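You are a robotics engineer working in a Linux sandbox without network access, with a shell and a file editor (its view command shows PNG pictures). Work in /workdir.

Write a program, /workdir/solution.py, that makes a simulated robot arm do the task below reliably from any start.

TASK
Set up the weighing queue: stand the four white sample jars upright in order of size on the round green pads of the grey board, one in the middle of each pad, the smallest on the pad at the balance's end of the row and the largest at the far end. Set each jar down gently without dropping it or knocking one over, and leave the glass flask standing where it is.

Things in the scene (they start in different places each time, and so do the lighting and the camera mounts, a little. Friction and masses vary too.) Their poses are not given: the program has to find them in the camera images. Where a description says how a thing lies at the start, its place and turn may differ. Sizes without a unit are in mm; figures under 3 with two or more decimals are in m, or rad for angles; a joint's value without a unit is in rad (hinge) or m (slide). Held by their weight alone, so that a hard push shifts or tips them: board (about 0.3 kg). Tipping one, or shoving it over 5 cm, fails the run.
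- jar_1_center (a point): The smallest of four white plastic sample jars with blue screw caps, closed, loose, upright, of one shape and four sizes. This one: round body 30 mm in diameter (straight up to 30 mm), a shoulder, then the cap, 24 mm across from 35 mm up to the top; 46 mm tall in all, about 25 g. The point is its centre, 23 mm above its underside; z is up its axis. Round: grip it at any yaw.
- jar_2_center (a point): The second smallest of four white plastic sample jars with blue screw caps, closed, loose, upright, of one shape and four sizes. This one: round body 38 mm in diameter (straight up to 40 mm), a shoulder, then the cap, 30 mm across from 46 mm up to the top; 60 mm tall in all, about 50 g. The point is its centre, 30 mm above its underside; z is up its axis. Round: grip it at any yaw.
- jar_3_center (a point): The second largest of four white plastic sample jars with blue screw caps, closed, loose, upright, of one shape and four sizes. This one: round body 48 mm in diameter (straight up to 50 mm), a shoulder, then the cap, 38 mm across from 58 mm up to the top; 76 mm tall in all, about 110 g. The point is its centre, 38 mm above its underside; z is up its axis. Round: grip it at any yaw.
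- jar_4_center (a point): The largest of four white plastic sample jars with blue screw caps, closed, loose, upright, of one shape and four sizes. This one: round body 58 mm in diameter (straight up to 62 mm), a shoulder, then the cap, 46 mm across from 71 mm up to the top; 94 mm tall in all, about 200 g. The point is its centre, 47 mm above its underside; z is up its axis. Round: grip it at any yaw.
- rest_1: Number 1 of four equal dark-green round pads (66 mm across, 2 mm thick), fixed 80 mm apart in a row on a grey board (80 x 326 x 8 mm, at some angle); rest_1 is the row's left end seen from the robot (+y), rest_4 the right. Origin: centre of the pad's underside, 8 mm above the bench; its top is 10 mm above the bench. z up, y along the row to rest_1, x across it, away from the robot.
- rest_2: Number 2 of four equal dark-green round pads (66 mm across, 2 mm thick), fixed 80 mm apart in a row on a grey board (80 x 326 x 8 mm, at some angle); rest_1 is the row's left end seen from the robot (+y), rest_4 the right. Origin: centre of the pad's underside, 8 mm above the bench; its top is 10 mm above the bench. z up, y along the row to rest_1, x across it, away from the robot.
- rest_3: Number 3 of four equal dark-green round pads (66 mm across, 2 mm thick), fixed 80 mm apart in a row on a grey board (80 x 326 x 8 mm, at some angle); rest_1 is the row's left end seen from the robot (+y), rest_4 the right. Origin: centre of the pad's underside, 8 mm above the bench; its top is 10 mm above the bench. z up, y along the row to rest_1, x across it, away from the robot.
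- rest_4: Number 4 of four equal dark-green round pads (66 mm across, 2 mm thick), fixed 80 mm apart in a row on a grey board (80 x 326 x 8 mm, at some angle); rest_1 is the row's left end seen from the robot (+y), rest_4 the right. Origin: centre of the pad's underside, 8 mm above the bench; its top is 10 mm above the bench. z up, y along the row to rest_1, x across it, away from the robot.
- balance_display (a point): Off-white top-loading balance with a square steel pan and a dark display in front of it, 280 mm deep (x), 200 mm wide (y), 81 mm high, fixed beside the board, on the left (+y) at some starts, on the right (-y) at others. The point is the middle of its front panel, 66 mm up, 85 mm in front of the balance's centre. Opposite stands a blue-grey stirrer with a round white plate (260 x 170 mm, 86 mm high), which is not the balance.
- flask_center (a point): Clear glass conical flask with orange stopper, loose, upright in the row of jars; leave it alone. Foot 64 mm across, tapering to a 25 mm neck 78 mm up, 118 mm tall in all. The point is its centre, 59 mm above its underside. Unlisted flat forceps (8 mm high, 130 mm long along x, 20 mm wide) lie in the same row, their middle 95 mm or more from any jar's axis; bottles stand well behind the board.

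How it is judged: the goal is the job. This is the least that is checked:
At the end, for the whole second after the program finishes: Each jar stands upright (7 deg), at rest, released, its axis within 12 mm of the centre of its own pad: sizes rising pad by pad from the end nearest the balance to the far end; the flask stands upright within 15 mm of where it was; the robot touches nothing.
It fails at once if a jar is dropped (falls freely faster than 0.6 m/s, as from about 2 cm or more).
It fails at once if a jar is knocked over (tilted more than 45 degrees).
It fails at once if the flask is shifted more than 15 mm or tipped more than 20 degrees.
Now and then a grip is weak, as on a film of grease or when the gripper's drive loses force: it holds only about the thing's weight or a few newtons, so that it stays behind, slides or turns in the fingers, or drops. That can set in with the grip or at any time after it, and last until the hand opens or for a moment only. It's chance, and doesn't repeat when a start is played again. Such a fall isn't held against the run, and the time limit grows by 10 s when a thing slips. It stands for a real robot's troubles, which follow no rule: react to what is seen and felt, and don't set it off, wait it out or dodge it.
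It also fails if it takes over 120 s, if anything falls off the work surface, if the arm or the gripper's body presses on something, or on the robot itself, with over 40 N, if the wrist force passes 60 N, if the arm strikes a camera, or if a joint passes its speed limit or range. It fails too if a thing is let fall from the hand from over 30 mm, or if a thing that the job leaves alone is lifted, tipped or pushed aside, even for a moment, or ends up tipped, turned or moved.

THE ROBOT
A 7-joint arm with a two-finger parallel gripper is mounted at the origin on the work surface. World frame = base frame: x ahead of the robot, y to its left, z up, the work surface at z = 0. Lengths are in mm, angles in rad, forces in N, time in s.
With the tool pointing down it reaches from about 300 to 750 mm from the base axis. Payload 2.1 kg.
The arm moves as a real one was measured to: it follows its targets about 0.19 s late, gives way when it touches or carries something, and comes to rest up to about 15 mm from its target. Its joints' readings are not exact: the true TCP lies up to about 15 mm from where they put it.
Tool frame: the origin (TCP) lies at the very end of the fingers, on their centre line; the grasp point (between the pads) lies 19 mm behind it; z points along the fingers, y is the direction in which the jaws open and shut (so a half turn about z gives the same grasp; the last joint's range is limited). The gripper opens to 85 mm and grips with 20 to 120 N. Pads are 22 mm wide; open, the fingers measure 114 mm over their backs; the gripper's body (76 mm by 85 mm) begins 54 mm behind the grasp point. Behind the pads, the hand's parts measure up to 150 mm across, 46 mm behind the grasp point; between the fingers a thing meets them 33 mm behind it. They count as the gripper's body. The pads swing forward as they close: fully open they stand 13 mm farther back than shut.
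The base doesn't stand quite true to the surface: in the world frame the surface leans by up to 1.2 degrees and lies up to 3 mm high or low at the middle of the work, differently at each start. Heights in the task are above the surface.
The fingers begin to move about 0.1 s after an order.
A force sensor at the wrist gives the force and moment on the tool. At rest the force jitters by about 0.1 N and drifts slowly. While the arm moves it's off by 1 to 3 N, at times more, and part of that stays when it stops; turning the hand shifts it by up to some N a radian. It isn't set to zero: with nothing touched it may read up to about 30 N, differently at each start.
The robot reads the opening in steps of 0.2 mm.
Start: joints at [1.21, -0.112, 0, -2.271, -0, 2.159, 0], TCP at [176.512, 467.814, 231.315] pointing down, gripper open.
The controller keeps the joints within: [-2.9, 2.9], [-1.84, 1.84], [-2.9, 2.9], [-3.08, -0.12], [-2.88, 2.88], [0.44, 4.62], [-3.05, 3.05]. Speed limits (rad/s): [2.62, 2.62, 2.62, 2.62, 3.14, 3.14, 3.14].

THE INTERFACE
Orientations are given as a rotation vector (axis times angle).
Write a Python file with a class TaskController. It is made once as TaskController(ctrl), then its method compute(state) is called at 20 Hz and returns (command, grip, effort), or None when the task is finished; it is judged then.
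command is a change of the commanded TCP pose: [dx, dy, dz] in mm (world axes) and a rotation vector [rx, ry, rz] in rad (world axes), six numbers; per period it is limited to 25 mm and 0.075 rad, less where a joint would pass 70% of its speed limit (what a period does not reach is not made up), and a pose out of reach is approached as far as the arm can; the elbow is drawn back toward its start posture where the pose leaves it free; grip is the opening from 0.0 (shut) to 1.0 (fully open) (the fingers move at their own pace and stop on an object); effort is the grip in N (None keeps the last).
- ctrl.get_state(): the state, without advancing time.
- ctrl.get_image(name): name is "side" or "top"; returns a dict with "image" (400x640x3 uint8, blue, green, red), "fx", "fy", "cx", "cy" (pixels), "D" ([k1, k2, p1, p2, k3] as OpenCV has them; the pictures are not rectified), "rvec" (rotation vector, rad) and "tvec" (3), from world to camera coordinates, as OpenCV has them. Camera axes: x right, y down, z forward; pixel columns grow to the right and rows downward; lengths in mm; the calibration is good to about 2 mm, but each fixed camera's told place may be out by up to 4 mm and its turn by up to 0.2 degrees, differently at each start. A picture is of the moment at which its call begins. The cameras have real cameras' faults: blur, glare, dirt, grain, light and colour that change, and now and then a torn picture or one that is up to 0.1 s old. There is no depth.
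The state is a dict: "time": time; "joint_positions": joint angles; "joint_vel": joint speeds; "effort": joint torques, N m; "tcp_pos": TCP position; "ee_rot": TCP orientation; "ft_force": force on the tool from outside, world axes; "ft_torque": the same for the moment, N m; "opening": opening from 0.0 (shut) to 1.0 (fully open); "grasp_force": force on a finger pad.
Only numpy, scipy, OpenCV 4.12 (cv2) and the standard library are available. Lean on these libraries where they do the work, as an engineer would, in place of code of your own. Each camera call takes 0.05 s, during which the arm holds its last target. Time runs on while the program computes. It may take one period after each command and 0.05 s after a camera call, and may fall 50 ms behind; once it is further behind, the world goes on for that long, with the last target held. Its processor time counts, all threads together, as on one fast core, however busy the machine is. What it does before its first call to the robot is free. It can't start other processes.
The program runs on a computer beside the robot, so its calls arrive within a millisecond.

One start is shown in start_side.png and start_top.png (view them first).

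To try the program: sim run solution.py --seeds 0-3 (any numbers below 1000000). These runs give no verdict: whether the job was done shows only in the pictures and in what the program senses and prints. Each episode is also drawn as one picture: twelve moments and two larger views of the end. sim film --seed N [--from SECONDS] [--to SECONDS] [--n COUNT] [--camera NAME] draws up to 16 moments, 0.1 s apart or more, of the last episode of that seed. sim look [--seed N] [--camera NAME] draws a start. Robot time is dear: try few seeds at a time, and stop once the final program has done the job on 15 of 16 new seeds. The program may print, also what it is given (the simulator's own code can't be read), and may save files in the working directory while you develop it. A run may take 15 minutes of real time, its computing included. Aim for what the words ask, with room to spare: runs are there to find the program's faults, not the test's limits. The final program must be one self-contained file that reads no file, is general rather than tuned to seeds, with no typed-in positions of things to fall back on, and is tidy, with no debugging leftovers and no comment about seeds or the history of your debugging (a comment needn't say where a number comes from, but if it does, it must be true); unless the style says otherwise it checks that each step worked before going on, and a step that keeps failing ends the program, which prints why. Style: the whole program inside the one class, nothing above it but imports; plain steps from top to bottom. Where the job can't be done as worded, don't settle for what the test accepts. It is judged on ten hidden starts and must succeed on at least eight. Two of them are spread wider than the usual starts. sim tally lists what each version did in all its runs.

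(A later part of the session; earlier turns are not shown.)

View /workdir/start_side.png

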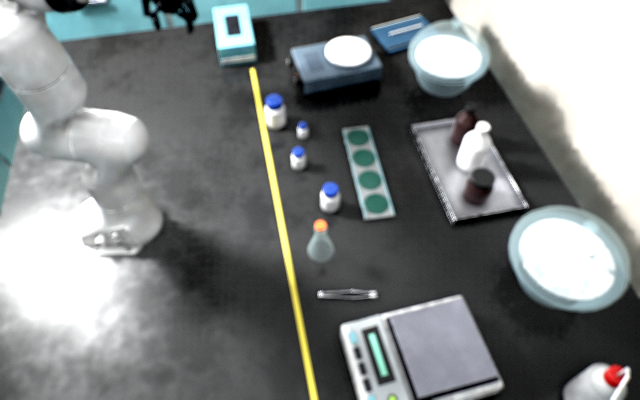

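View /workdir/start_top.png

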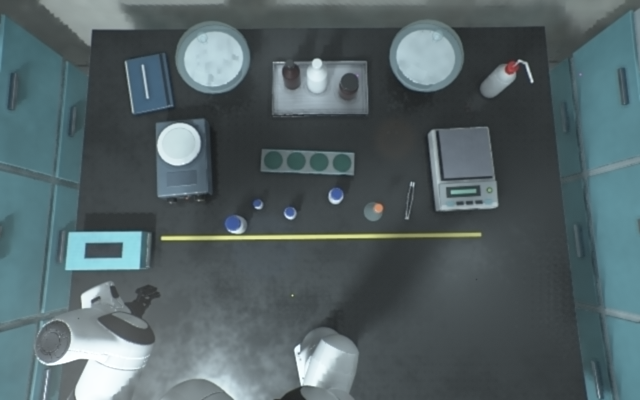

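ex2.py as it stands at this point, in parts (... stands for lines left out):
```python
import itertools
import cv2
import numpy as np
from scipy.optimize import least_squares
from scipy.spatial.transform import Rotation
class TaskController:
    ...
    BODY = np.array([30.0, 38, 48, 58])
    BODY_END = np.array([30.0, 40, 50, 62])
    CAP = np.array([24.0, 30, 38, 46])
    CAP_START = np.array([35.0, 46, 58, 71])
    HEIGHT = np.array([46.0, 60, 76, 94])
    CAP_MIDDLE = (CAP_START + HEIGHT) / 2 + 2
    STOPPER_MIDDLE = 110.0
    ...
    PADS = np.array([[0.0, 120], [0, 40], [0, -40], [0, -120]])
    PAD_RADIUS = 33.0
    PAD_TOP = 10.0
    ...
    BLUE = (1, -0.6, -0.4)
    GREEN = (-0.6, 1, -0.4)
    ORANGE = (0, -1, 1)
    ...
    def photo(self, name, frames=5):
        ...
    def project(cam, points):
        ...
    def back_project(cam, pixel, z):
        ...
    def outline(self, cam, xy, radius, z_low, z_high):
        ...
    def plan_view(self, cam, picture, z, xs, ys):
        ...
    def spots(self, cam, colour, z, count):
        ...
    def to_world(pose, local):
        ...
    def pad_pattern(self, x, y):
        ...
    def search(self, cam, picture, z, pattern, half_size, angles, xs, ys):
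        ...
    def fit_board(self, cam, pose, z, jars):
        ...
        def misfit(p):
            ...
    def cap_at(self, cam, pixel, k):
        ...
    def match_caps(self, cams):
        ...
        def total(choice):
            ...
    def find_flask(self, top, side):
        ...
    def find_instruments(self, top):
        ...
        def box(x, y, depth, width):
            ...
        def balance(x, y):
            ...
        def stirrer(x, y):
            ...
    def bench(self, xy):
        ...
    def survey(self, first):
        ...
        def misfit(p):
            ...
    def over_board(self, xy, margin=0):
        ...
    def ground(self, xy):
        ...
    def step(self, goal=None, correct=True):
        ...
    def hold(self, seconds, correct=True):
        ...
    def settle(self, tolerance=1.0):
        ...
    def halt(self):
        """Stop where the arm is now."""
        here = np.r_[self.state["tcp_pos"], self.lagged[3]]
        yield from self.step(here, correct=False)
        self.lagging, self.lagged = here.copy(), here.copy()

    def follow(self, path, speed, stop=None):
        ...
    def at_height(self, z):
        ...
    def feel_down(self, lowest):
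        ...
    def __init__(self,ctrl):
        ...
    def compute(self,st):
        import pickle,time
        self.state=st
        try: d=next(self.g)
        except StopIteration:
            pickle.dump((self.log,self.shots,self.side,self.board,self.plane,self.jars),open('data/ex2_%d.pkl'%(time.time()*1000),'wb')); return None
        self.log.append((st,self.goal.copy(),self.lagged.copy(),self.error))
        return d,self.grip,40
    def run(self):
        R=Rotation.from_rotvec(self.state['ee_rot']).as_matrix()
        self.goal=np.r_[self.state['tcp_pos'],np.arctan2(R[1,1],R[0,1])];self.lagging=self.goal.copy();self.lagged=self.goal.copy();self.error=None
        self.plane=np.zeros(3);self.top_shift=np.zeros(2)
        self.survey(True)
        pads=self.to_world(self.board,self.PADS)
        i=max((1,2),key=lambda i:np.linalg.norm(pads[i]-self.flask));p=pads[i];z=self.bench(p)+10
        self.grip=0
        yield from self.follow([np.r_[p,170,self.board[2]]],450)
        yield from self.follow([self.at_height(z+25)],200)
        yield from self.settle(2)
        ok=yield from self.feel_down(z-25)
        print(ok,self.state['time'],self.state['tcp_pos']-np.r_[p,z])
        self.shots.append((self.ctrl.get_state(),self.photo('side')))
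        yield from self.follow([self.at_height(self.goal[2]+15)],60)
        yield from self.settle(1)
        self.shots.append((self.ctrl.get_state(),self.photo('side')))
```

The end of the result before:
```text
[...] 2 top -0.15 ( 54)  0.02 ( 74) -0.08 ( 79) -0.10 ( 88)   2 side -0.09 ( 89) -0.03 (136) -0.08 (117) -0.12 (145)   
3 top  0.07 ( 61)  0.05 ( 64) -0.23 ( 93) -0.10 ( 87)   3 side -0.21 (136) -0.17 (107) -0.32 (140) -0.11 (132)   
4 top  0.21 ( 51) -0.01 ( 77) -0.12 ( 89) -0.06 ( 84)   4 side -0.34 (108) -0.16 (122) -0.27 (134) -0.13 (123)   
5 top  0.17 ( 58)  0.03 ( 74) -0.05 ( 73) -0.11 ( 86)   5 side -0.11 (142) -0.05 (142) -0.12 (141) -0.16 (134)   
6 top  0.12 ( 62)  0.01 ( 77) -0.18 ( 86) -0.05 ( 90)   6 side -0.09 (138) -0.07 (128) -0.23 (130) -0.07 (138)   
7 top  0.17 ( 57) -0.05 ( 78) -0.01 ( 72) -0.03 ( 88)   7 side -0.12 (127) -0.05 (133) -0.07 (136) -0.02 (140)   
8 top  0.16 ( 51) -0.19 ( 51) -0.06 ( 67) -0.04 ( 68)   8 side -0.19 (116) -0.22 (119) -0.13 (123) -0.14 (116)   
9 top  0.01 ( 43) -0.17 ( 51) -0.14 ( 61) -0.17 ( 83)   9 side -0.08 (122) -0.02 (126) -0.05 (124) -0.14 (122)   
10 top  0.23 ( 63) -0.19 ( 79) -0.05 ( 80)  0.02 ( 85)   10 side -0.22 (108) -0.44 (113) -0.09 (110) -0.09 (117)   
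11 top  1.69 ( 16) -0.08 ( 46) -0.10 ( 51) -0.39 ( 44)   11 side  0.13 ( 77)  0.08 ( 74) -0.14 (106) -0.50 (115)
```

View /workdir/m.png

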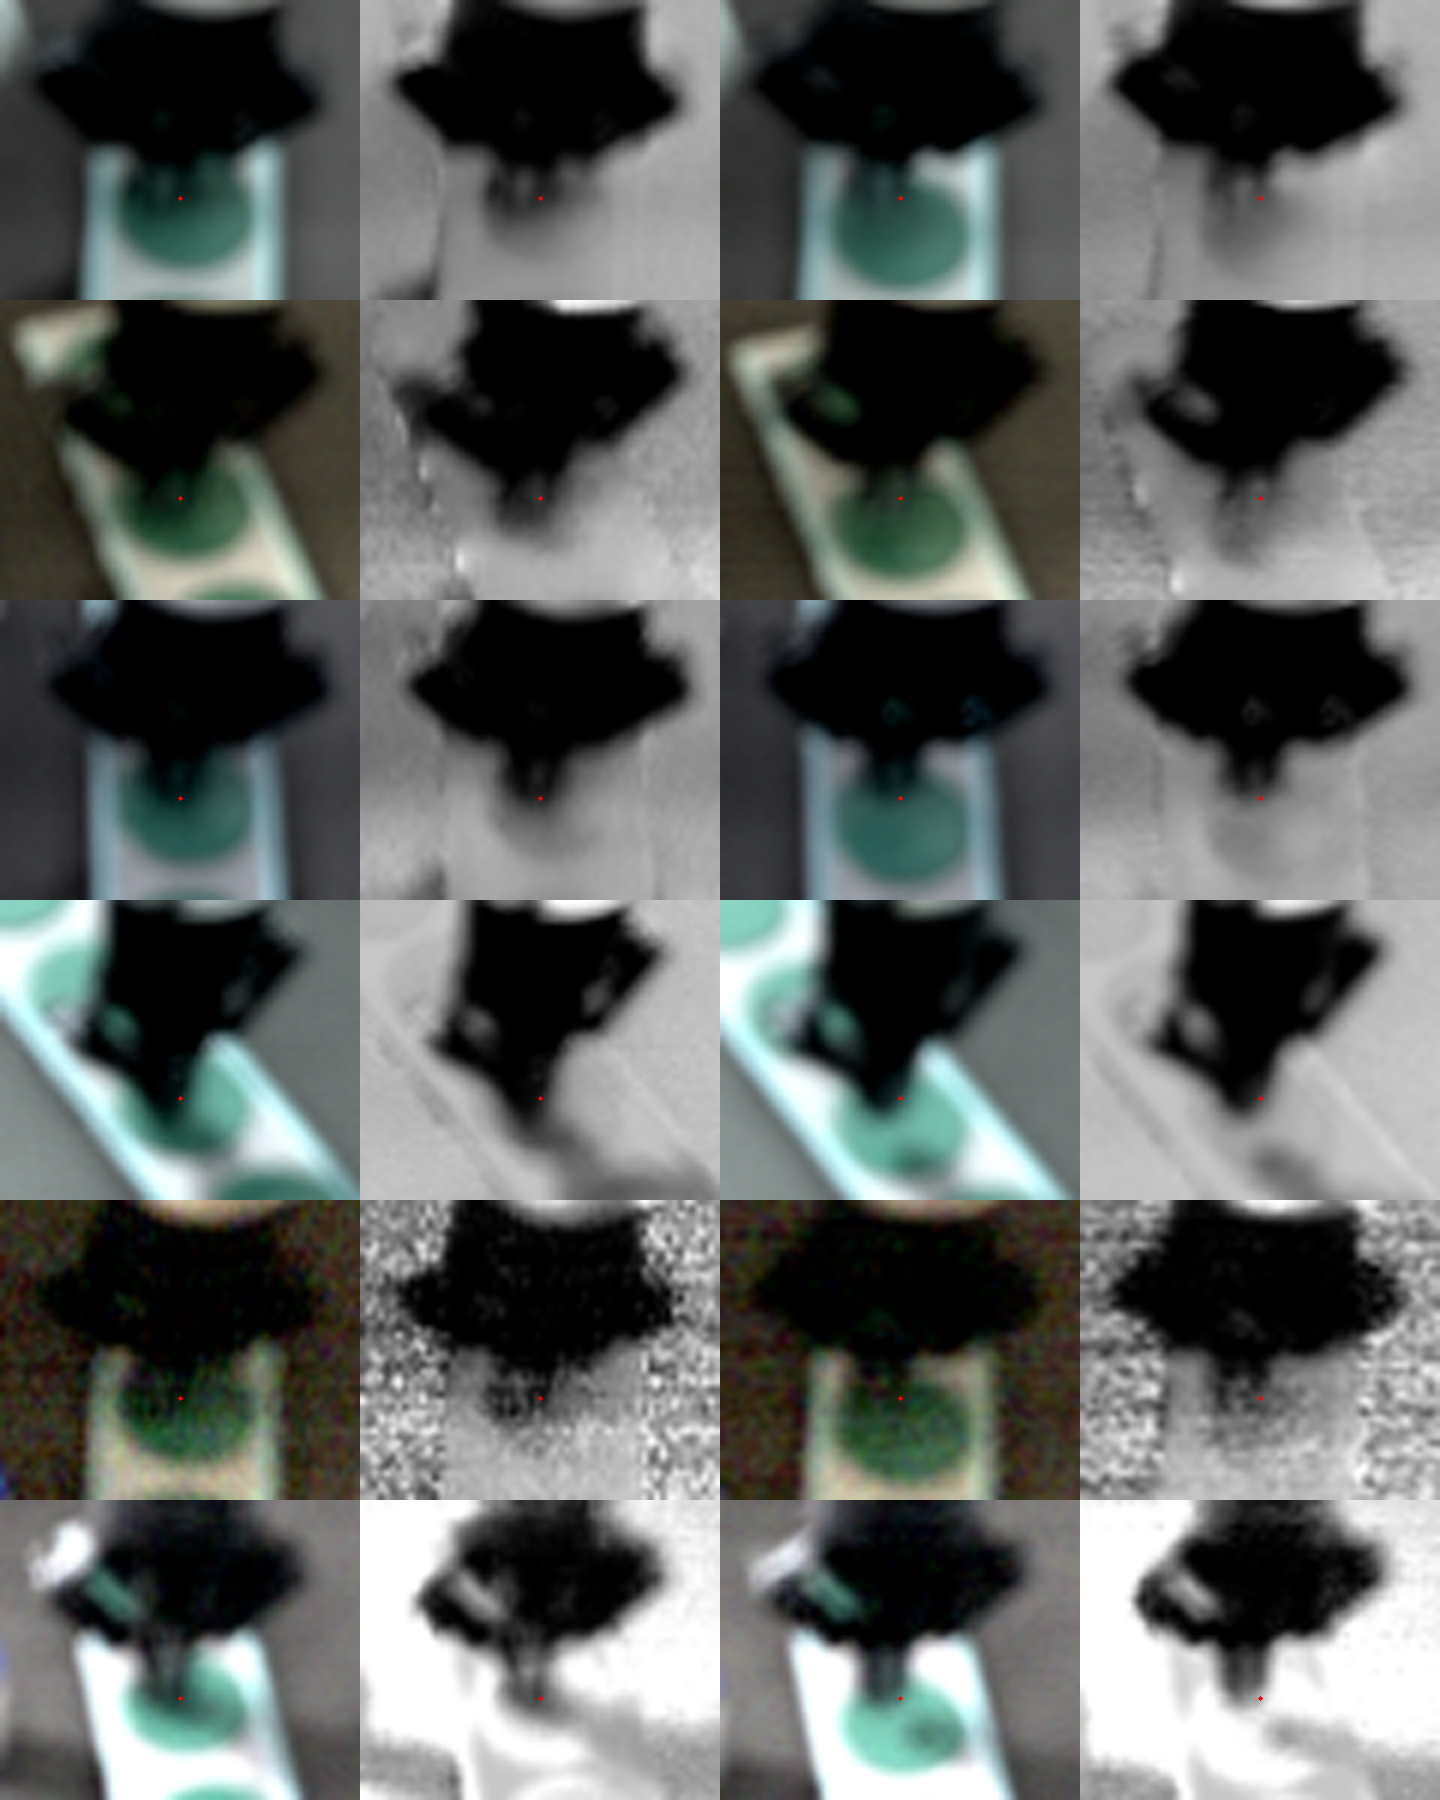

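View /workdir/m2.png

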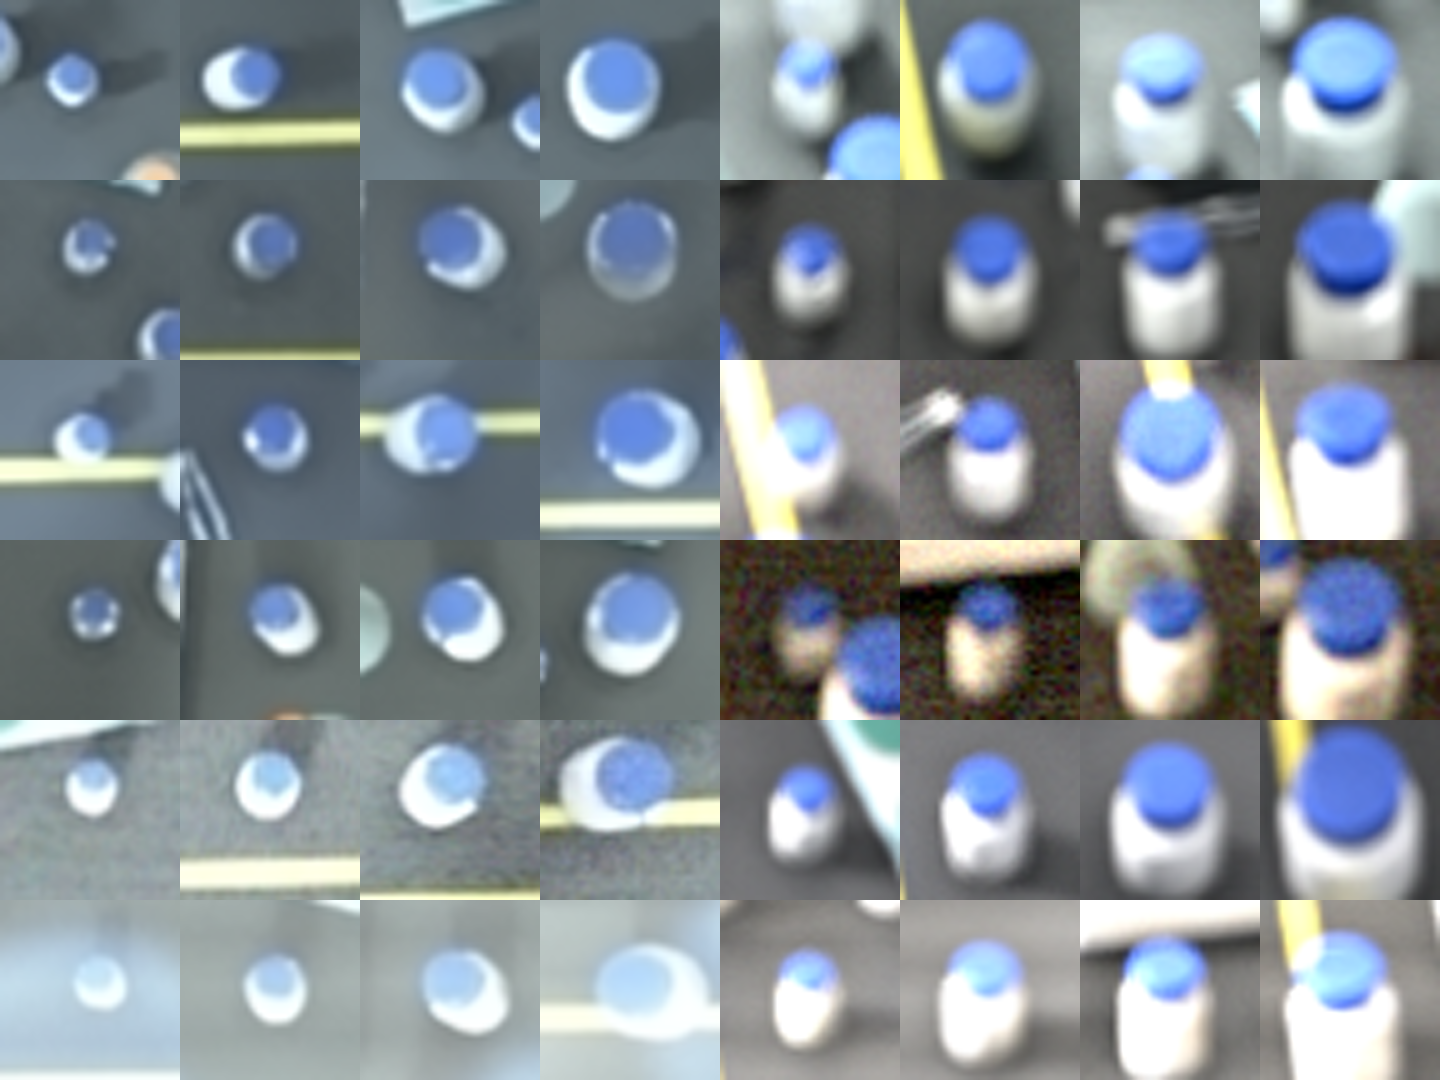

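```bash
cd /workdir; cat > idn.py <<'E'
import pickle,glob,numpy as np
from scipy.spatial.transform import Rotation as Rot
np.set_printoptions(precision=2,suppress=True,linewidth=200)
DH=[(0,333,0),(0,0,-1),(0,316,1),(82.5,0,1),(-82.5,384,-1),(0,0,1),(88,0,1)]
def fk(q,p):
    T=np.eye(4);o=[];z=[]
    for (a,d,al),th in zip(DH,q):
        ca,sa=np.cos(al*np.pi/2),np.sin(al*np.pi/2);c,s=np.cos(th),np.sin(th)
        T=T@np.array([[c,-s,0,a],[s*ca,c*ca,-sa,-sa*d],[s*sa,c*sa,ca,ca*d],[0,0,0,1]]);o.append(T[:3,3]);z.append(T[:3,2])
    o=np.array(o);z=np.array(z)
    return T,np.vstack([np.cross(z,p-o).T,z.T])
log,_=pickle.load(open(sorted(glob.glob('data/ex1_*'))[0],'rb'))
st=log[100][0];T,_=fk(st['joint_positions'],st['tcp_pos']);print(np.linalg.inv(T)@np.r_[st['tcp_pos'],1])
t=np.array([l[0]['time'] for l in log]);q=np.array([l[0]['joint_positions'] for l in log])
v=np.array([l[0]['joint_vel'] for l in log]);acc=np.gradient(v,t,axis=0)
E=[];J=[]
for i,(st,p,phi,g) in enumerate(log):
    _,p,phi,_=log[max(i-1,0)]
    c,s=np.cos(phi),np.sin(phi);d=Rot.from_matrix([[-s,c,0],[c,s,0],[0,0,-1]])
    E.append(np.r_[p-st['tcp_pos'],(d*Rot.from_rotvec(st['ee_rot']).inv()).as_rotvec()]);J.append(fk(q[i],st['tcp_pos'])[1])
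E=np.array(E);J=np.array(J);W=np.array([1,1,1,200,200,200]);ok=t<36
for x0 in (1e-4,3e-4,1e-3,2e-3,4e-3):
    S=np.zeros_like(q)
    for i in range(1,len(q)):
        dq=q[i]-q[i-1];S[i]=S[i-1]+(np.sign(dq)-S[i-1])*(1-np.exp(-abs(dq)/x0))
    A=np.concatenate([J*S[:,None],J*v[:,None],J*acc[:,None],J],2)*W[:,None]
    b=E*W;x=np.linalg.lstsq(A[ok].reshape(-1,28),b[ok].ravel(),rcond=1e-4)[0];r=(b-A@x)[ok]
    print(x0,r.std(0),'\n fr mrad',x[:7]*1e3,'lag',x[7:14],'acc',x[14:21]*100,'bias',x[21:]*1e3)
import matplotlib
E
python3 idn.py
```

```text
[  0.   -0.  280.4   1. ]
0.0001 [2.8  1.69 1.9  1.35 1.51 0.94] 
 fr mrad [ 0.76  5.51  0.94  4.98 11.14  5.76 10.14] lag [0.16 0.23 0.18 0.23 0.21 0.27 0.2 ] acc [2.06 2.1  1.36 1.63 0.92 1.23 1.4 ] bias [ 15.06  -6.54 -17.52  -3.68   0.2    4.95  -4.5 ]
0.0003 [2.72 1.72 1.87 1.29 1.44 0.95] 
 fr mrad [-0.21  5.38  0.4   4.64  9.76  6.53 11.26] lag [0.16 0.23 0.18 0.24 0.25 0.27 0.2 ] acc [2.08 2.11 1.4  1.57 1.05 1.21 1.43] bias [ 17.9   -6.99 -20.86  -3.55   0.79   4.13  -2.77]
0.001 [2.71 1.73 1.89 1.34 1.42 1.05] 
 fr mrad [-0.88  5.18 -0.34  4.36  7.88  6.86 10.41] lag [0.16 0.23 0.18 0.24 0.3  0.27 0.2 ] acc [2.02 2.15 1.42 1.54 1.19 1.21 1.45] bias [ 19.73  -7.28 -22.84  -3.7    1.06   3.42  -2.2 ]
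0.002 [2.7  1.74 1.9  1.38 1.43 1.08] 
 fr mrad [-1.25  5.67 -0.74  4.89  7.59  6.99  9.71] lag [0.17 0.23 0.19 0.23 0.31 0.27 0.2 ] acc [1.99 2.19 1.41 1.54 1.3  1.21 1.48] bias [ 21.08  -7.47 -24.27  -3.96   1.38   3.27  -2.21]
0.004 [2.67 1.76 1.94 1.43 1.47 1.09] 
 fr mrad [-1.7   6.64 -1.18  6.06  7.78  7.36  8.93] lag [0.17 0.23 0.19 0.23 0.32 0.27 0.2 ] acc [1.94 2.25 1.36 1.56 1.51 1.22 1.5 ] bias [ 22.91  -7.7  -26.24  -4.21   2.05   3.16  -2.29]
Traceback (most recent call last):
  File "/workdir/idn.py", line 29, in <module>
    import matplotlib
ModuleNotFoundError: No module named 'matplotlib'
```

```bash
cd /workdir; python3 - <<'E'
s=open('mot.txt').read()
a=s.index('    def step');b=s.index('    def hold')
s=s[:a]+'''    def jacobian(self):
        """How the TCP's position and orientation change with the joint angles."""
        frame, origins, axes = np.eye(4), [], []
        for (a, d, alpha), angle in zip(self.LINKS, self.state["joint_positions"]):
            link = np.eye(4)
            link[:3, :3] = Rotation.from_euler("XZ", [alpha * np.pi / 2, angle]).as_matrix()
            link[:3, 3] = [a, 0, 0] + d * link[:3, 2]
            frame = frame @ link
            origins.append(frame[:3, 3])
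            axes.append(frame[:3, 2])
        return np.vstack([np.cross(axes, self.state["tcp_pos"] - np.array(origins)).T, np.transpose(axes)])

    def step(self, goal=None, correct=True):
        """One control period toward a pose (x, y, z, jaw angle)."""
        goal = self.goal if goal is None else np.array(goal, float)
        change = goal - self.goal
        command = np.r_[change[:3], 0, 0, change[3]]
        error = None
        if correct:
            # Lead each joint by its friction, in the direction in which it is to turn.
            jacobian = self.jacobian()
            lead = np.clip(self.lead + 4 * np.linalg.pinv(jacobian) @ command, -self.FRICTION, self.FRICTION)
            command += jacobian @ (lead - self.lead)
            self.lead = lead
            # Feed back how far the arm is from where it would be if it merely lagged; less so at speed.
            lagged = np.mean(self.recent, axis=0)
            cos, sin = np.cos(lagged[3]), np.sin(lagged[3])
            down = Rotation.from_matrix([[-sin, cos, 0], [cos, sin, 0], [0, 0, -1]])
            turn = (down * Rotation.from_rotvec(self.state["ee_rot"]).inv()).as_rotvec()
            error = np.r_[lagged[:3] - self.state["tcp_pos"], turn]
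            command += 0.14 * error / (1 + (np.linalg.norm(goal[:3] - lagged[:3]) / 25) ** 2)
            if self.error is not None:
                command += 0.3 * (error - self.error)
        self.error = error
        self.recent = self.recent[1:] + [goal]
        self.goal = goal
        yield command

'''+s[b:]
s=s.replace('''        here = np.r_[self.state["tcp_pos"], self.lagged[3]]
        yield from self.step(here, correct=False)
        self.lagging, self.lagged = here.copy(), here.copy()
''','''        here = np.r_[self.state["tcp_pos"], np.mean(self.recent, axis=0)[3]]
        self.recent = [here] * len(self.recent)
        yield from self.step(here, correct=False)
''')
open('mot.txt','w').write(s)
open('head.txt','a').write('''    # The arm: (a, d, alpha in quarter turns) of each link, and the angle by which friction holds each joint back.
    LINKS = [(0, 333, 0), (0, 0, -1), (0, 316, 1), (82.5, 0, 1), (-82.5, 384, -1), (0, 0, 1), (88, 0, 1)]
    FRICTION = np.array([0.002, 0.005, 0.002, 0.005, 0.008, 0.006, 0.009])

''')
s=open('ex2t.txt').read()
s=s.replace('self.lagging=self.goal.copy();self.lagged=self.goal.copy();','self.recent=[self.goal]*8;self.lead=np.zeros(7);').replace('self.lagged.copy()','None').replace('ex2_','ex3_')
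s=s[:s.index("        self.shots.append")]+'''        yield from self.follow([self.at_height(self.goal[2]+30)],80)
        yield from self.settle(1)
        self.shots.append((self.ctrl.get_state(),self.photo('side')))
        yield from self.follow([self.at_height(170)],250)
        yield from self.follow([[420,-200,170,0]],400)
        yield from self.follow([self.at_height(140)],200)
        yield from self.settle(1)
        yield from self.feel_down(125)
        yield from self.hold(.5)
        yield from self.follow([self.at_height(150)],60)
        yield from self.follow([[600,0,150,0]],120)
        yield from self.follow([self.at_height(140)],40)
        yield from self.feel_down(125)
'''
open('ex2t.txt','w').write(s)
E
cat head.txt vis.txt mot.txt ex2t.txt > ex2.py; sim run ex2.py --seeds 6
cat > p3.py <<'E'
import pickle,glob,cv2,numpy as np
np.set_printoptions(precision=1,suppress=True,linewidth=200)
log=pickle.load(open(sorted(glob.glob('data/ex3_*'))[-1],'rb'))[0]
for j,(st,g,l,e) in enumerate(log):
    if j%3==0: print('%.2f'%st['time'],g[:3],st['tcp_pos']-g[:3],None if e is None else e*[1,1,1,57,57,57],st['ft_force']-log[0][0]['ft_force'])
E
python3 p3.py
```

```text
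seed 6: ran (20.92 s, 0.22 s of it while the program computed)
  peaks (forces smoothed over 0.04 s; joint_speed as a share of its limit): {'wrist_N': 4.31, 'joint_speed': 0.42}
  printed:
    True 6.4667 [-2.06639487  0.22512674  6.13512259]
seed 6 drawn, picture: /workdir/pics/film_21_6.png
1 run
0.00 [178.1 465.9 231.2] [-1.6  1.9  0.2] [ 0.  0. -0.  0. -0.  0.] [0. 0. 0.]
0.87 [192.8 449.  229.2] [-16.1  18.7   2.1] [ 1.8 -2.2 -0.2  0.  -0.   0.1] [-0.3  0.3  0.3]
1.02 [222.1 415.1 225.2] [-38.8  46.9   3.7] [ 4.6 -7.4  0.9  0.3 -0.1  0.3] [-1.4  1.4  0.3]
1.17 [264.5 366.1 219.6] [-57.   73.1   4.4] [  2.4 -10.1   3.    0.9  -0.3   0.4] [-0.7  1.7  0.4]
1.32 [308.5 315.3 213.6] [-58.6  82.1   5.8] [-5.4 -8.2  2.8  1.1 -0.3  0.7] [0.4 1.3 0.1]
1.47 [352.5 264.4 207.7] [-55.   78.    7.8] [-11.   -1.8   1.1   0.8  -0.4   1. ] [0.5 0.3 0.1]
1.62 [396.6 213.6 201.8] [-57.5  73.8   9.4] [-8.5  2.4 -0.5  0.4 -0.4  1.1] [-1.4 -0.9  0.6]
1.77 [440.6 162.8 195.9] [-63.8  73.6  10.4] [-2.2  2.6 -1.5 -0.1 -0.4  0.9] [-0.3  0.7  0.7]
1.92 [484.6 111.9 190. ] [-70.3  74.6  11.1] [ 4.2  1.6 -2.2 -0.8 -0.1  0.8] [-0.8  0.9 -0.1]
2.07 [528.6  61.1 184. ] [-73.6  73.6  13.5] [ 7.6  2.7 -4.6 -0.8  0.4  0.6] [-1.4 -0.1 -0.1]
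2.22 [572.6  10.3 178.1] [-76.5  76.4  16.1] [10.5 -0.1 -7.3 -1.5  0.4  1. ] [-0.2  0.4 -0.6]
2.37 [607.4 -30.  173.4] [-66.6  67.3  16.4] [ 9.  -0.8 -8.7 -1.5  1.   1.1] [-1.8  1.   0.2]
2.52 [627.5 -53.2 170.7] [-47.5  41.2  12.1] [ 7.8  4.7 -6.8 -0.7  0.9  1.1] [ 0.5 -1.4  0.9]
2.67 [633.  -59.5 170. ] [-23.4  12.7   4.8] [ 5.5  8.1 -2.4  0.1  0.4  0.9] [-0.3 -0.5  0.7]
2.82 [633.  -59.5 165. ] [-6.3 -1.3  2.3] [ 1.9  6.5  3.1  0.4 -0.1  0.5] [-0.7 -1.   0.5]
2.97 [633.  -59.5 145. ] [ 0.2  1.3 17.4] [-0.5 -1.   3.5  0.2 -0.3  0.2] [-1.1  0.1  0.2]
3.12 [633.  -59.5 115. ] [-0.8  7.2 39.3] [ 0.8 -7.2 -1.6 -0.3 -0.8 -0.2] [-1.7  1.1  1.4]
3.27 [633.  -59.5  85. ] [ 0.6  5.6 50. ] [-0.6 -5.6 -5.9 -0.2 -0.8 -0.2] [-1.7  0.2  1.7]
3.42 [633.  -59.5  55.7] [-0.   2.4 47. ] [ 0.  -2.4 -2.7  0.1 -0.9 -0.2] [-1.9  0.9  1.1]
3.57 [633.  -59.5  38. ] [-1.2  1.9 30.4] [ 1.2 -1.9  3.   0.1 -1.1 -0.2] [-1.8 -0.2 -0.5]
3.72 [633.  -59.5  34.5] [-1.5  2.3  7.2] [ 1.5 -2.3  7.6  0.2 -1.1 -0.2] [-1.7  0.6 -0.9]
3.87 [633.  -59.5  34.5] [-1.   2.4 -4.9] [ 1.  -2.4  8.1  0.  -0.9 -0.2] [-1.7  0.6 -1.2]
4.02 [633.  -59.5  34.5] [ 1.3  1.8 -4.7] [-1.3 -1.8  4.8 -0.3 -0.4  0.1] [-1.5  0.4  0. ]
4.17 [633.  -59.5  34.5] [ 3.   1.4 -2.8] [-3.  -1.4  2.8 -0.6 -0.   0.2] [-1.5  0.5  0.3]
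4.32 [633.  -59.5  34.5] [ 3.7  1.2 -1.1] [-3.7 -1.2  1.1 -0.7  0.1 -0.1] [-1.5  0.4  0.4]
4.47 [633.  -59.5  34.5] [ 3.9  0.7 -0.1] [-3.9 -0.7  0.1 -0.5  0.1 -0.6] [-1.5  0.4  0.3]
4.62 [633.  -59.5  34.5] [ 3.4  0.2 -0.2] [-3.4 -0.2  0.2 -0.3  0.  -0.8] [-1.5  0.3  0.3]
4.77 [633.  -59.5  34.5] [ 2.2 -0.1 -0.6] [-2.2  0.1  0.6 -0.2 -0.  -0.6] [-1.5  0.2  0.3]
4.92 [633.  -59.5  32.4] [1.1 0.  1.4] [-1.1 -0.   0.4 -0.1 -0.  -0.3] [-1.5  0.5  0.2]
5.07 [633.  -59.5  30.3] [0.8 0.3 3.5] [-0.8 -0.3 -0.6 -0.1  0.  -0.2] [-1.6  0.4  0.4]
5.22 [633.  -59.5  28.2] [0.7 0.3 4.7] [-0.7 -0.3 -1.6 -0.1  0.1 -0.1] [-1.7  0.5  0.2]
5.37 [633.  -59.5  26.1] [0.3 0.3 5.7] [-0.3 -0.3 -2.6 -0.1  0.1 -0.1] [-1.5  0.4  0.4]
5.52 [633.  -59.5  24. ] [-0.1  0.3  6.8] [ 0.1 -0.3 -3.7 -0.1  0.2 -0. ] [-1.5  0.5  0.6]
5.67 [633.  -59.5  21.9] [-0.4  0.5  8. ] [ 0.4 -0.5 -4.8 -0.1  0.2 -0. ] [-1.4  0.4  0.6]
5.82 [633.  -59.5  19.8] [-0.6  0.6  8.8] [ 0.6 -0.6 -5.6 -0.1  0.2 -0. ] [-1.7  0.5  0.6]
5.97 [633.  -59.5  17.7] [-0.8  0.5  7.8] [ 0.8 -0.5 -4.7 -0.   0.2 -0. ] [-1.4  0.6  0.4]
6.12 [633.  -59.5  15.6] [-1.5  0.3  5.5] [ 1.5 -0.3 -2.3 -0.   0.1 -0. ] [-1.8  0.4  0.5]
6.27 [633.  -59.5  13.5] [-2.2  0.2  3.4] [ 2.2 -0.2 -0.3  0.   0.  -0. ] [-1.5  0.6  0.6]
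6.42 [630.9 -59.3  15.6] [0. 0. 0.] None [-2.4  0.7  2.8]
6.57 [630.9 -59.3  20.4] [ 0.1 -0.  -4.8] [-0.1  0.   0.4  0.   0.   0. ] [-3.   0.7  3.4]
6.72 [630.9 -59.3  31.6] [  0.3  -0.2 -15.8] [-0.3  0.2  3.3  0.1  0.  -0. ] [-1.6  0.6  0.2]
6.87 [630.9 -59.3  42. ] [  1.4  -1.4 -23.3] [-1.4  1.4  7.9  0.5  0.2 -0.1] [-1.3  0.3 -0.5]
7.02 [630.9 -59.3  45.6] [  2.7  -1.4 -16.5] [-2.7  1.4  7.   0.6  0.4  0. ] [-1.7  0.5  0.2]
7.17 [630.9 -59.3  45.6] [ 3.2 -0.8 -3.2] [-3.2  0.8  0.4  0.3  0.4  0.2] [-1.3  0.3  0.8]
7.32 [630.9 -59.3  45.6] [ 3.  -0.7  3.5] [-3.   0.7 -3.8  0.2  0.3  0.2] [-1.6  0.8  1.1]
7.47 [630.9 -59.3  45.6] [ 1.5 -0.7  2.8] [-1.5  0.7 -2.8  0.1  0.1  0.2] [-1.3  0.2  0.5]
7.62 [630.9 -59.3  45.6] [-0.6 -0.2  1. ] [ 0.6  0.2 -1.   0.  -0.1  0.1] [-1.5  0.3  0.2]
7.77 [630.9 -59.3  45.6] [-1.2  0.2  0.5] [ 1.2 -0.2 -0.5 -0.  -0.2  0. ] [-1.3  0.5  0.6]
7.92 [630.9 -59.3  45.6] [-1.3  0.3  0.4] [ 1.3 -0.3 -0.4 -0.  -0.2 -0. ] [-1.5  0.5  0.3]
8.07 [630.9 -59.3  45.6] [-1.3  0.1  0.3] [ 1.3 -0.1 -0.3 -0.  -0.2 -0. ] [-1.4  0.4  0.3]
8.22 [630.9 -59.3  45.6] [-1.4  0.   0.3] [ 1.4 -0.  -0.3 -0.  -0.2  0. ] [-1.5  0.5  0.5]
8.37 [630.9 -59.3  45.6] [-1.4  0.1  0.2] [ 1.4 -0.1 -0.2 -0.  -0.2  0. ] [-1.4  0.5  0.4]
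8.52 [630.9 -59.3  45.6] [-1.4  0.1  0.2] [ 1.4 -0.1 -0.2 -0.  -0.2  0. ] [-1.4  0.7  0.4]
8.92 [630.9 -59.3  51. ] [-1.4  0.1 -5.2] [ 1.4 -0.1  0.1 -0.  -0.2  0. ] [-1.4  0.6  0.4]
9.07 [630.9 -59.3  72.4] [ -1.4   0.1 -26.5] [ 1.4 -0.1  4.2 -0.  -0.2 -0. ] [-1.4  0.6 -0.1]
9.22 [630.9 -59.3 108.1] [  0.8   0.  -55.4] [-0.8 -0.  11.6  0.   0.2 -0. ] [-1.3 -0.2 -1. ]
9.37 [630.9 -59.3 143.7] [  3.2   0.3 -65.1] [-3.2 -0.3 13.  -0.   0.3 -0.1] [-0.5  0.4 -1.2]
9.52 [630.9 -59.3 164.8] [  7.4   0.4 -42.3] [-7.4 -0.4  2.  -0.1  0.7 -0.1] [-1.4  0.3  0.3]
9.67 [630.9 -59.3 170. ] [ 7.9  0.3 -7.3] [ -7.9  -0.3 -11.2  -0.1   1.2  -0.1] [-0.9  0.5  1.9]
9.82 [619.8 -66.7 170. ] [15.4  7.6  8.8] [ -5.2  -0.8 -13.2  -0.1   1.1  -0. ] [-1.8  0.8  1.9]
9.97 [592.1 -85.2 170. ] [36.5 22.1  2.8] [-5.7 -1.6 -3.   0.   0.3  0.3] [-1.4  1.2  0.5]
10.12 [ 547.7 -114.8  170. ] [64.7 39.7 -8.7] [-9.2 -2.7  8.7 -0.1 -1.   0.8] [-0.4  1.4 -0. ]
10.27 [ 497.8 -148.1  170. ] [ 86.5  47.1 -11.6] [-16.2  -0.3  11.6  -0.2  -1.3   0.9] [-0.1  1.7  0.2]
10.42 [ 455.2 -176.5  170. ] [83.4 36.6 -6.6] [-15.6   8.6   6.6  -0.   -1.3   1. ] [-2.   0.6 -0.2]
10.57 [ 429.3 -193.8  170. ] [56.1 17.3 -1.7] [-6.8 15.5  1.7  0.  -1.3  1.1] [-2.3 -1.2  0.7]
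10.72 [ 420. -200.  170.] [23.1  3.9 -0.6] [ 1.9 12.8  0.6 -0.2 -1.   1. ] [-2.5 -1.4 -0.2]
10.87 [ 420. -200.  165.] [ 1.8 -0.3  3.9] [ 5.1  4.9  0.9 -0.3 -0.7  0.7] [-2.9 -0.   0.5]
11.02 [ 420. -200.  150.] [-3.   2.4 16.5] [ 3.7 -1.9 -0.5 -0.3 -0.4  0.4] [-2.2  0.5  0.8]
11.17 [ 420. -200.  140.] [-3.2  4.5 17.8] [ 3.2 -4.5 -0.9 -0.1 -0.2  0.2] [-1.2  0.6  1. ]
11.32 [ 420. -200.  140.] [-3.4  5.   4.5] [ 3.4 -5.   1.9  0.1 -0.2 -0. ] [-2.1  0.7 -0.1]
11.47 [ 420. -200.  140.] [-3.6  3.4 -3.8] [ 3.6 -3.4  4.7  0.2 -0.5 -0.1] [-2.   0.6  0.3]
11.62 [ 420. -200.  140.] [-3.7  1.3 -4.7] [ 3.7 -1.3  4.7  0.2 -0.4 -0.1] [-1.8  0.5  0.3]
11.77 [ 420. -200.  140.] [-2.4 -0.2 -3.3] [ 2.4  0.2  3.3  0.3 -0.2 -0.1] [-1.5  0.5  0.5]
11.92 [ 420. -200.  140.] [-0.5 -0.5 -1.8] [ 0.5  0.5  1.8  0.3  0.  -0.1] [-1.7  0.4  0.5]
12.07 [ 420. -200.  140.] [ 0.7 -0.2 -1.1] [-0.7  0.2  1.1  0.2  0.2 -0.1] [-2.1  0.6  0.4]
12.22 [ 420. -200.  140.] [ 0.9 -0.2 -0.9] [-0.9  0.2  0.9  0.2  0.2 -0. ] [-1.9  0.5  0.3]
12.37 [ 420. -200.  140.] [ 0.8 -0.5 -0.9] [-0.8  0.5  0.9  0.2  0.2 -0. ] [-1.9  0.3  0.4]
12.52 [ 420. -200.  140.] [ 0.8 -0.6 -0.8] [-0.8  0.6  0.8  0.1  0.2 -0. ] [-2.   0.4  0.3]
12.67 [ 420. -200.  140.] [ 1.  -0.6 -0.7] [-1.   0.6  0.7  0.1  0.3 -0. ] [-2.   0.3  0.4]
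12.82 [ 420.  -200.   138.6] [ 1.1 -0.5  0.8] [-1.1  0.5  0.5  0.1  0.3 -0. ] [-1.9  0.5  0.4]
12.97 [ 420.  -200.   136.5] [ 1.2 -0.5  2.9] [-1.2  0.5 -0.3  0.1  0.3  0. ] [-1.9  0.4  0.3]
13.12 [ 420.  -200.   134.4] [ 1.2 -0.5  5. ] [-1.2  0.5 -1.9  0.1  0.3  0. ] [-1.8  0.2  0.3]
13.27 [ 420.  -200.   132.3] [ 1.  -0.5  6.8] [-1.   0.5 -3.7  0.1  0.3  0. ] [-1.9  0.4  0.4]
13.42 [ 420.  -200.   130.2] [ 0.3 -0.1  6.9] [-0.3  0.1 -3.7 -0.   0.   0. ] [-2.1  0.4  0.4]
13.57 [ 420.  -200.   128.1] [-1.1  0.5  5.5] [ 1.1 -0.5 -2.3 -0.2 -0.4 -0. ] [-1.9  0.4  0.5]
13.72 [ 420. -200.  126.] [-2.1  1.   4.3] [ 2.1 -1.  -1.1 -0.3 -0.7 -0. ] [-1.9  0.3  0.2]
13.87 [ 420.  -200.   123.9] [-1.   0.5  4.2] [ 1.  -0.5 -1.  -0.3 -0.5 -0. ] [-1.7  0.2  0.6]
14.02 [ 420.  -200.   121.8] [ 0.4 -0.1  4.1] [-0.4  0.1 -1.  -0.2 -0.3 -0. ] [-1.8  0.3  0.2]
14.17 [ 420.6 -200.3  124.2] [-0.   0.  -0.9] [ 0.  -0.   0.9 -0.1 -0.2 -0. ] [-1.8  0.5  0.7]
14.32 [ 420.6 -200.3  124.2] [-0.4  0.2 -2.2] [ 0.4 -0.2  2.2 -0.1 -0.2 -0. ] [-1.8  0.6  0.5]
14.47 [ 420.6 -200.3  124.2] [-0.2  0.1 -2.1] [ 0.2 -0.1  2.1 -0.1 -0.2 -0. ] [-1.8  0.6  0.3]
14.62 [ 420.6 -200.3  124.2] [-0.  -0.  -2.1] [ 0.   0.   2.1 -0.1 -0.1 -0. ] [-2.   0.6  0.3]
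14.77 [ 420.6 -200.3  128.7] [ 0.1 -0.1 -6.5] [-0.1  0.1  2.4 -0.  -0.1 -0. ] [-1.8  0.6  0.5]
14.92 [ 420.6 -200.3  137.7] [  1.5  -0.7 -12.9] [-1.5  0.7  2.6  0.1  0.2 -0. ] [-2.4  0.6 -0.2]
15.07 [ 420.6 -200.3  146.4] [  5.7  -2.6 -12.6] [-5.7  2.6 -0.2  0.4  1.  -0. ] [-1.5  0.3  0.5]
15.22 [ 420.6 -200.3  150. ] [ 5.4 -2.4 -6.2] [-5.4  2.4 -2.2  0.4  1.   0. ] [-1.4  0.5  0.3]
15.37 [ 423.  -197.6  150. ] [ 0.9 -4.   1.4] [-3.2  1.5 -4.   0.3  0.8  0. ] [-1.7  0.6  0.8]
15.52 [ 432.6 -186.9  150. ] [-10.3 -12.4   2.7] [ 0.3  1.2 -2.9  0.1  0.5 -0.2] [-2.1 -0.1  0.5]
15.67 [ 444.7 -173.4  150. ] [-20.6 -19.    1.2] [ 4.6  1.1 -1.2  0.   0.1 -0.6] [-2.3  0.4  0.3]
15.82 [ 456.7 -160.   150. ] [-23.9 -20.3   0.7] [ 6.   0.3 -0.7 -0.   0.2 -0.5] [-2.   0.1  0.2]
15.97 [ 468.7 -146.6  150. ] [-22.3 -19.2   1.3] [ 4.2 -0.9 -1.3  0.   0.3 -0.4] [-2.2  0.6  0.7]
16.12 [ 480.7 -133.2  150. ] [-20.8 -18.6   1.4] [ 2.8 -1.5 -1.4  0.   0.3 -0.4] [-2.1  0.5  1.2]
16.27 [ 492.7 -119.8  150. ] [-20.4 -19.2   0.9] [ 2.4 -0.9 -0.9 -0.   0.3 -0.3] [-1.5  0.1 -0. ]
16.42 [ 504.7 -106.4  150. ] [-20.2 -19.7   0.5] [ 2.2 -0.4 -0.5 -0.1  0.3 -0.2] [-1.3  0.7  0.1]
16.57 [516.7 -93.  150. ] [-19.8 -19.4   0.5] [ 1.8 -0.7 -0.5 -0.3  0.2 -0.3] [-1.1  0.3  0.1]
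16.72 [528.7 -79.6 150. ] [-19.5 -18.6   0.7] [ 1.5 -1.5 -0.7 -0.4  0.2 -0.3] [-1.5  0.1  0.6]
16.87 [540.7 -66.2 150. ] [-19.4 -18.1   0.7] [ 1.3 -2.  -0.7 -0.6  0.2 -0.2] [-1.8  1.   0.8]
17.02 [552.7 -52.8 150. ] [-19.4 -18.3   0.6] [ 1.3 -1.9 -0.6 -0.6  0.2 -0.1] [-2.6 -0.3  0.4]
17.17 [564.7 -39.4 150. ] [-19.4 -18.8   0.5] [ 1.4 -1.3 -0.5 -0.5  0.1 -0.1] [-2.1  0.7  0.2]
17.32 [576.8 -26.  150. ] [-19.4 -19.1   0.5] [ 1.4 -1.  -0.5 -0.5  0.1 -0.1] [-2.3  0.7  0. ]
17.47 [588.8 -12.5 150. ] [-19.4 -19.3   0.5] [ 1.3 -0.8 -0.5 -0.4  0.  -0.1] [-1.6  0.4 -0.1]
17.62 [597.9  -2.3 150. ] [-16.5 -16.3   0.4] [ 1.2 -0.8 -0.4 -0.4  0.  -0.1] [-1.9  0.3  0. ]
17.77 [600.   0. 150.] [-7.3 -6.2  0.2] [-0.3 -2.2 -0.2 -0.4 -0.  -0.1] [-1.3  1.2  0.7]
17.92 [600.   0. 147.] [0.1 1.5 2.1] [-1.9 -3.5  0.7 -0.4 -0.1 -0.1] [-1.5  0.7  0.6]
18.07 [600.    0.  141.5] [1.6 1.7 5.2] [-1.7 -1.7  1.2 -0.3 -0.2 -0. ] [-2.   0.8  0.8]
18.22 [600.   0. 140.] [ 0.2 -2.   2.3] [-0.2  2.   2.1 -0.2 -0.6  0.2] [-1.9  0.4  0.2]
18.37 [600.    0.  137.9] [-0.9 -3.6  0.9] [ 0.9  3.6  2.2 -0.1 -1.   0.3] [-2.1  0.4  0.2]
18.52 [600.    0.  135.8] [-0.1 -2.1  2.5] [ 0.1  2.1  0.4 -0.  -0.8  0.2] [-2.   0.6  0.4]
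18.67 [600.    0.  133.7] [ 1.5 -0.3  4.4] [-1.5  0.3 -1.3  0.  -0.4  0. ] [-1.8  0.5  0.5]
18.82 [600.    0.  131.6] [ 1.3 -0.1  4.3] [-1.3  0.1 -1.1  0.1 -0.2 -0. ] [-1.8  0.6  0.7]
18.97 [600.    0.  129.5] [ 0.4 -0.8  3.2] [-0.4  0.8 -0.1  0.2 -0.2  0. ] [-2.   0.6  0.4]
19.12 [600.    0.  127.4] [-0.1 -1.3  2.7] [ 0.1  1.3  0.4  0.2 -0.1  0.1] [-1.7  0.4  0.6]
19.27 [600.    0.  125.3] [-0.1 -1.1  3. ] [ 0.1  1.1  0.2  0.3 -0.1  0. ] [-1.9  0.6  0.2]
19.42 [600.    0.  123.2] [ 0.  -0.8  3.4] [-0.   0.8 -0.3  0.3 -0.  -0. ] [-1.6  0.5  0.7]
19.57 [600.   -0.8 124.6] [0. 0. 0.] None [-1.7  0.5  0.7]
```

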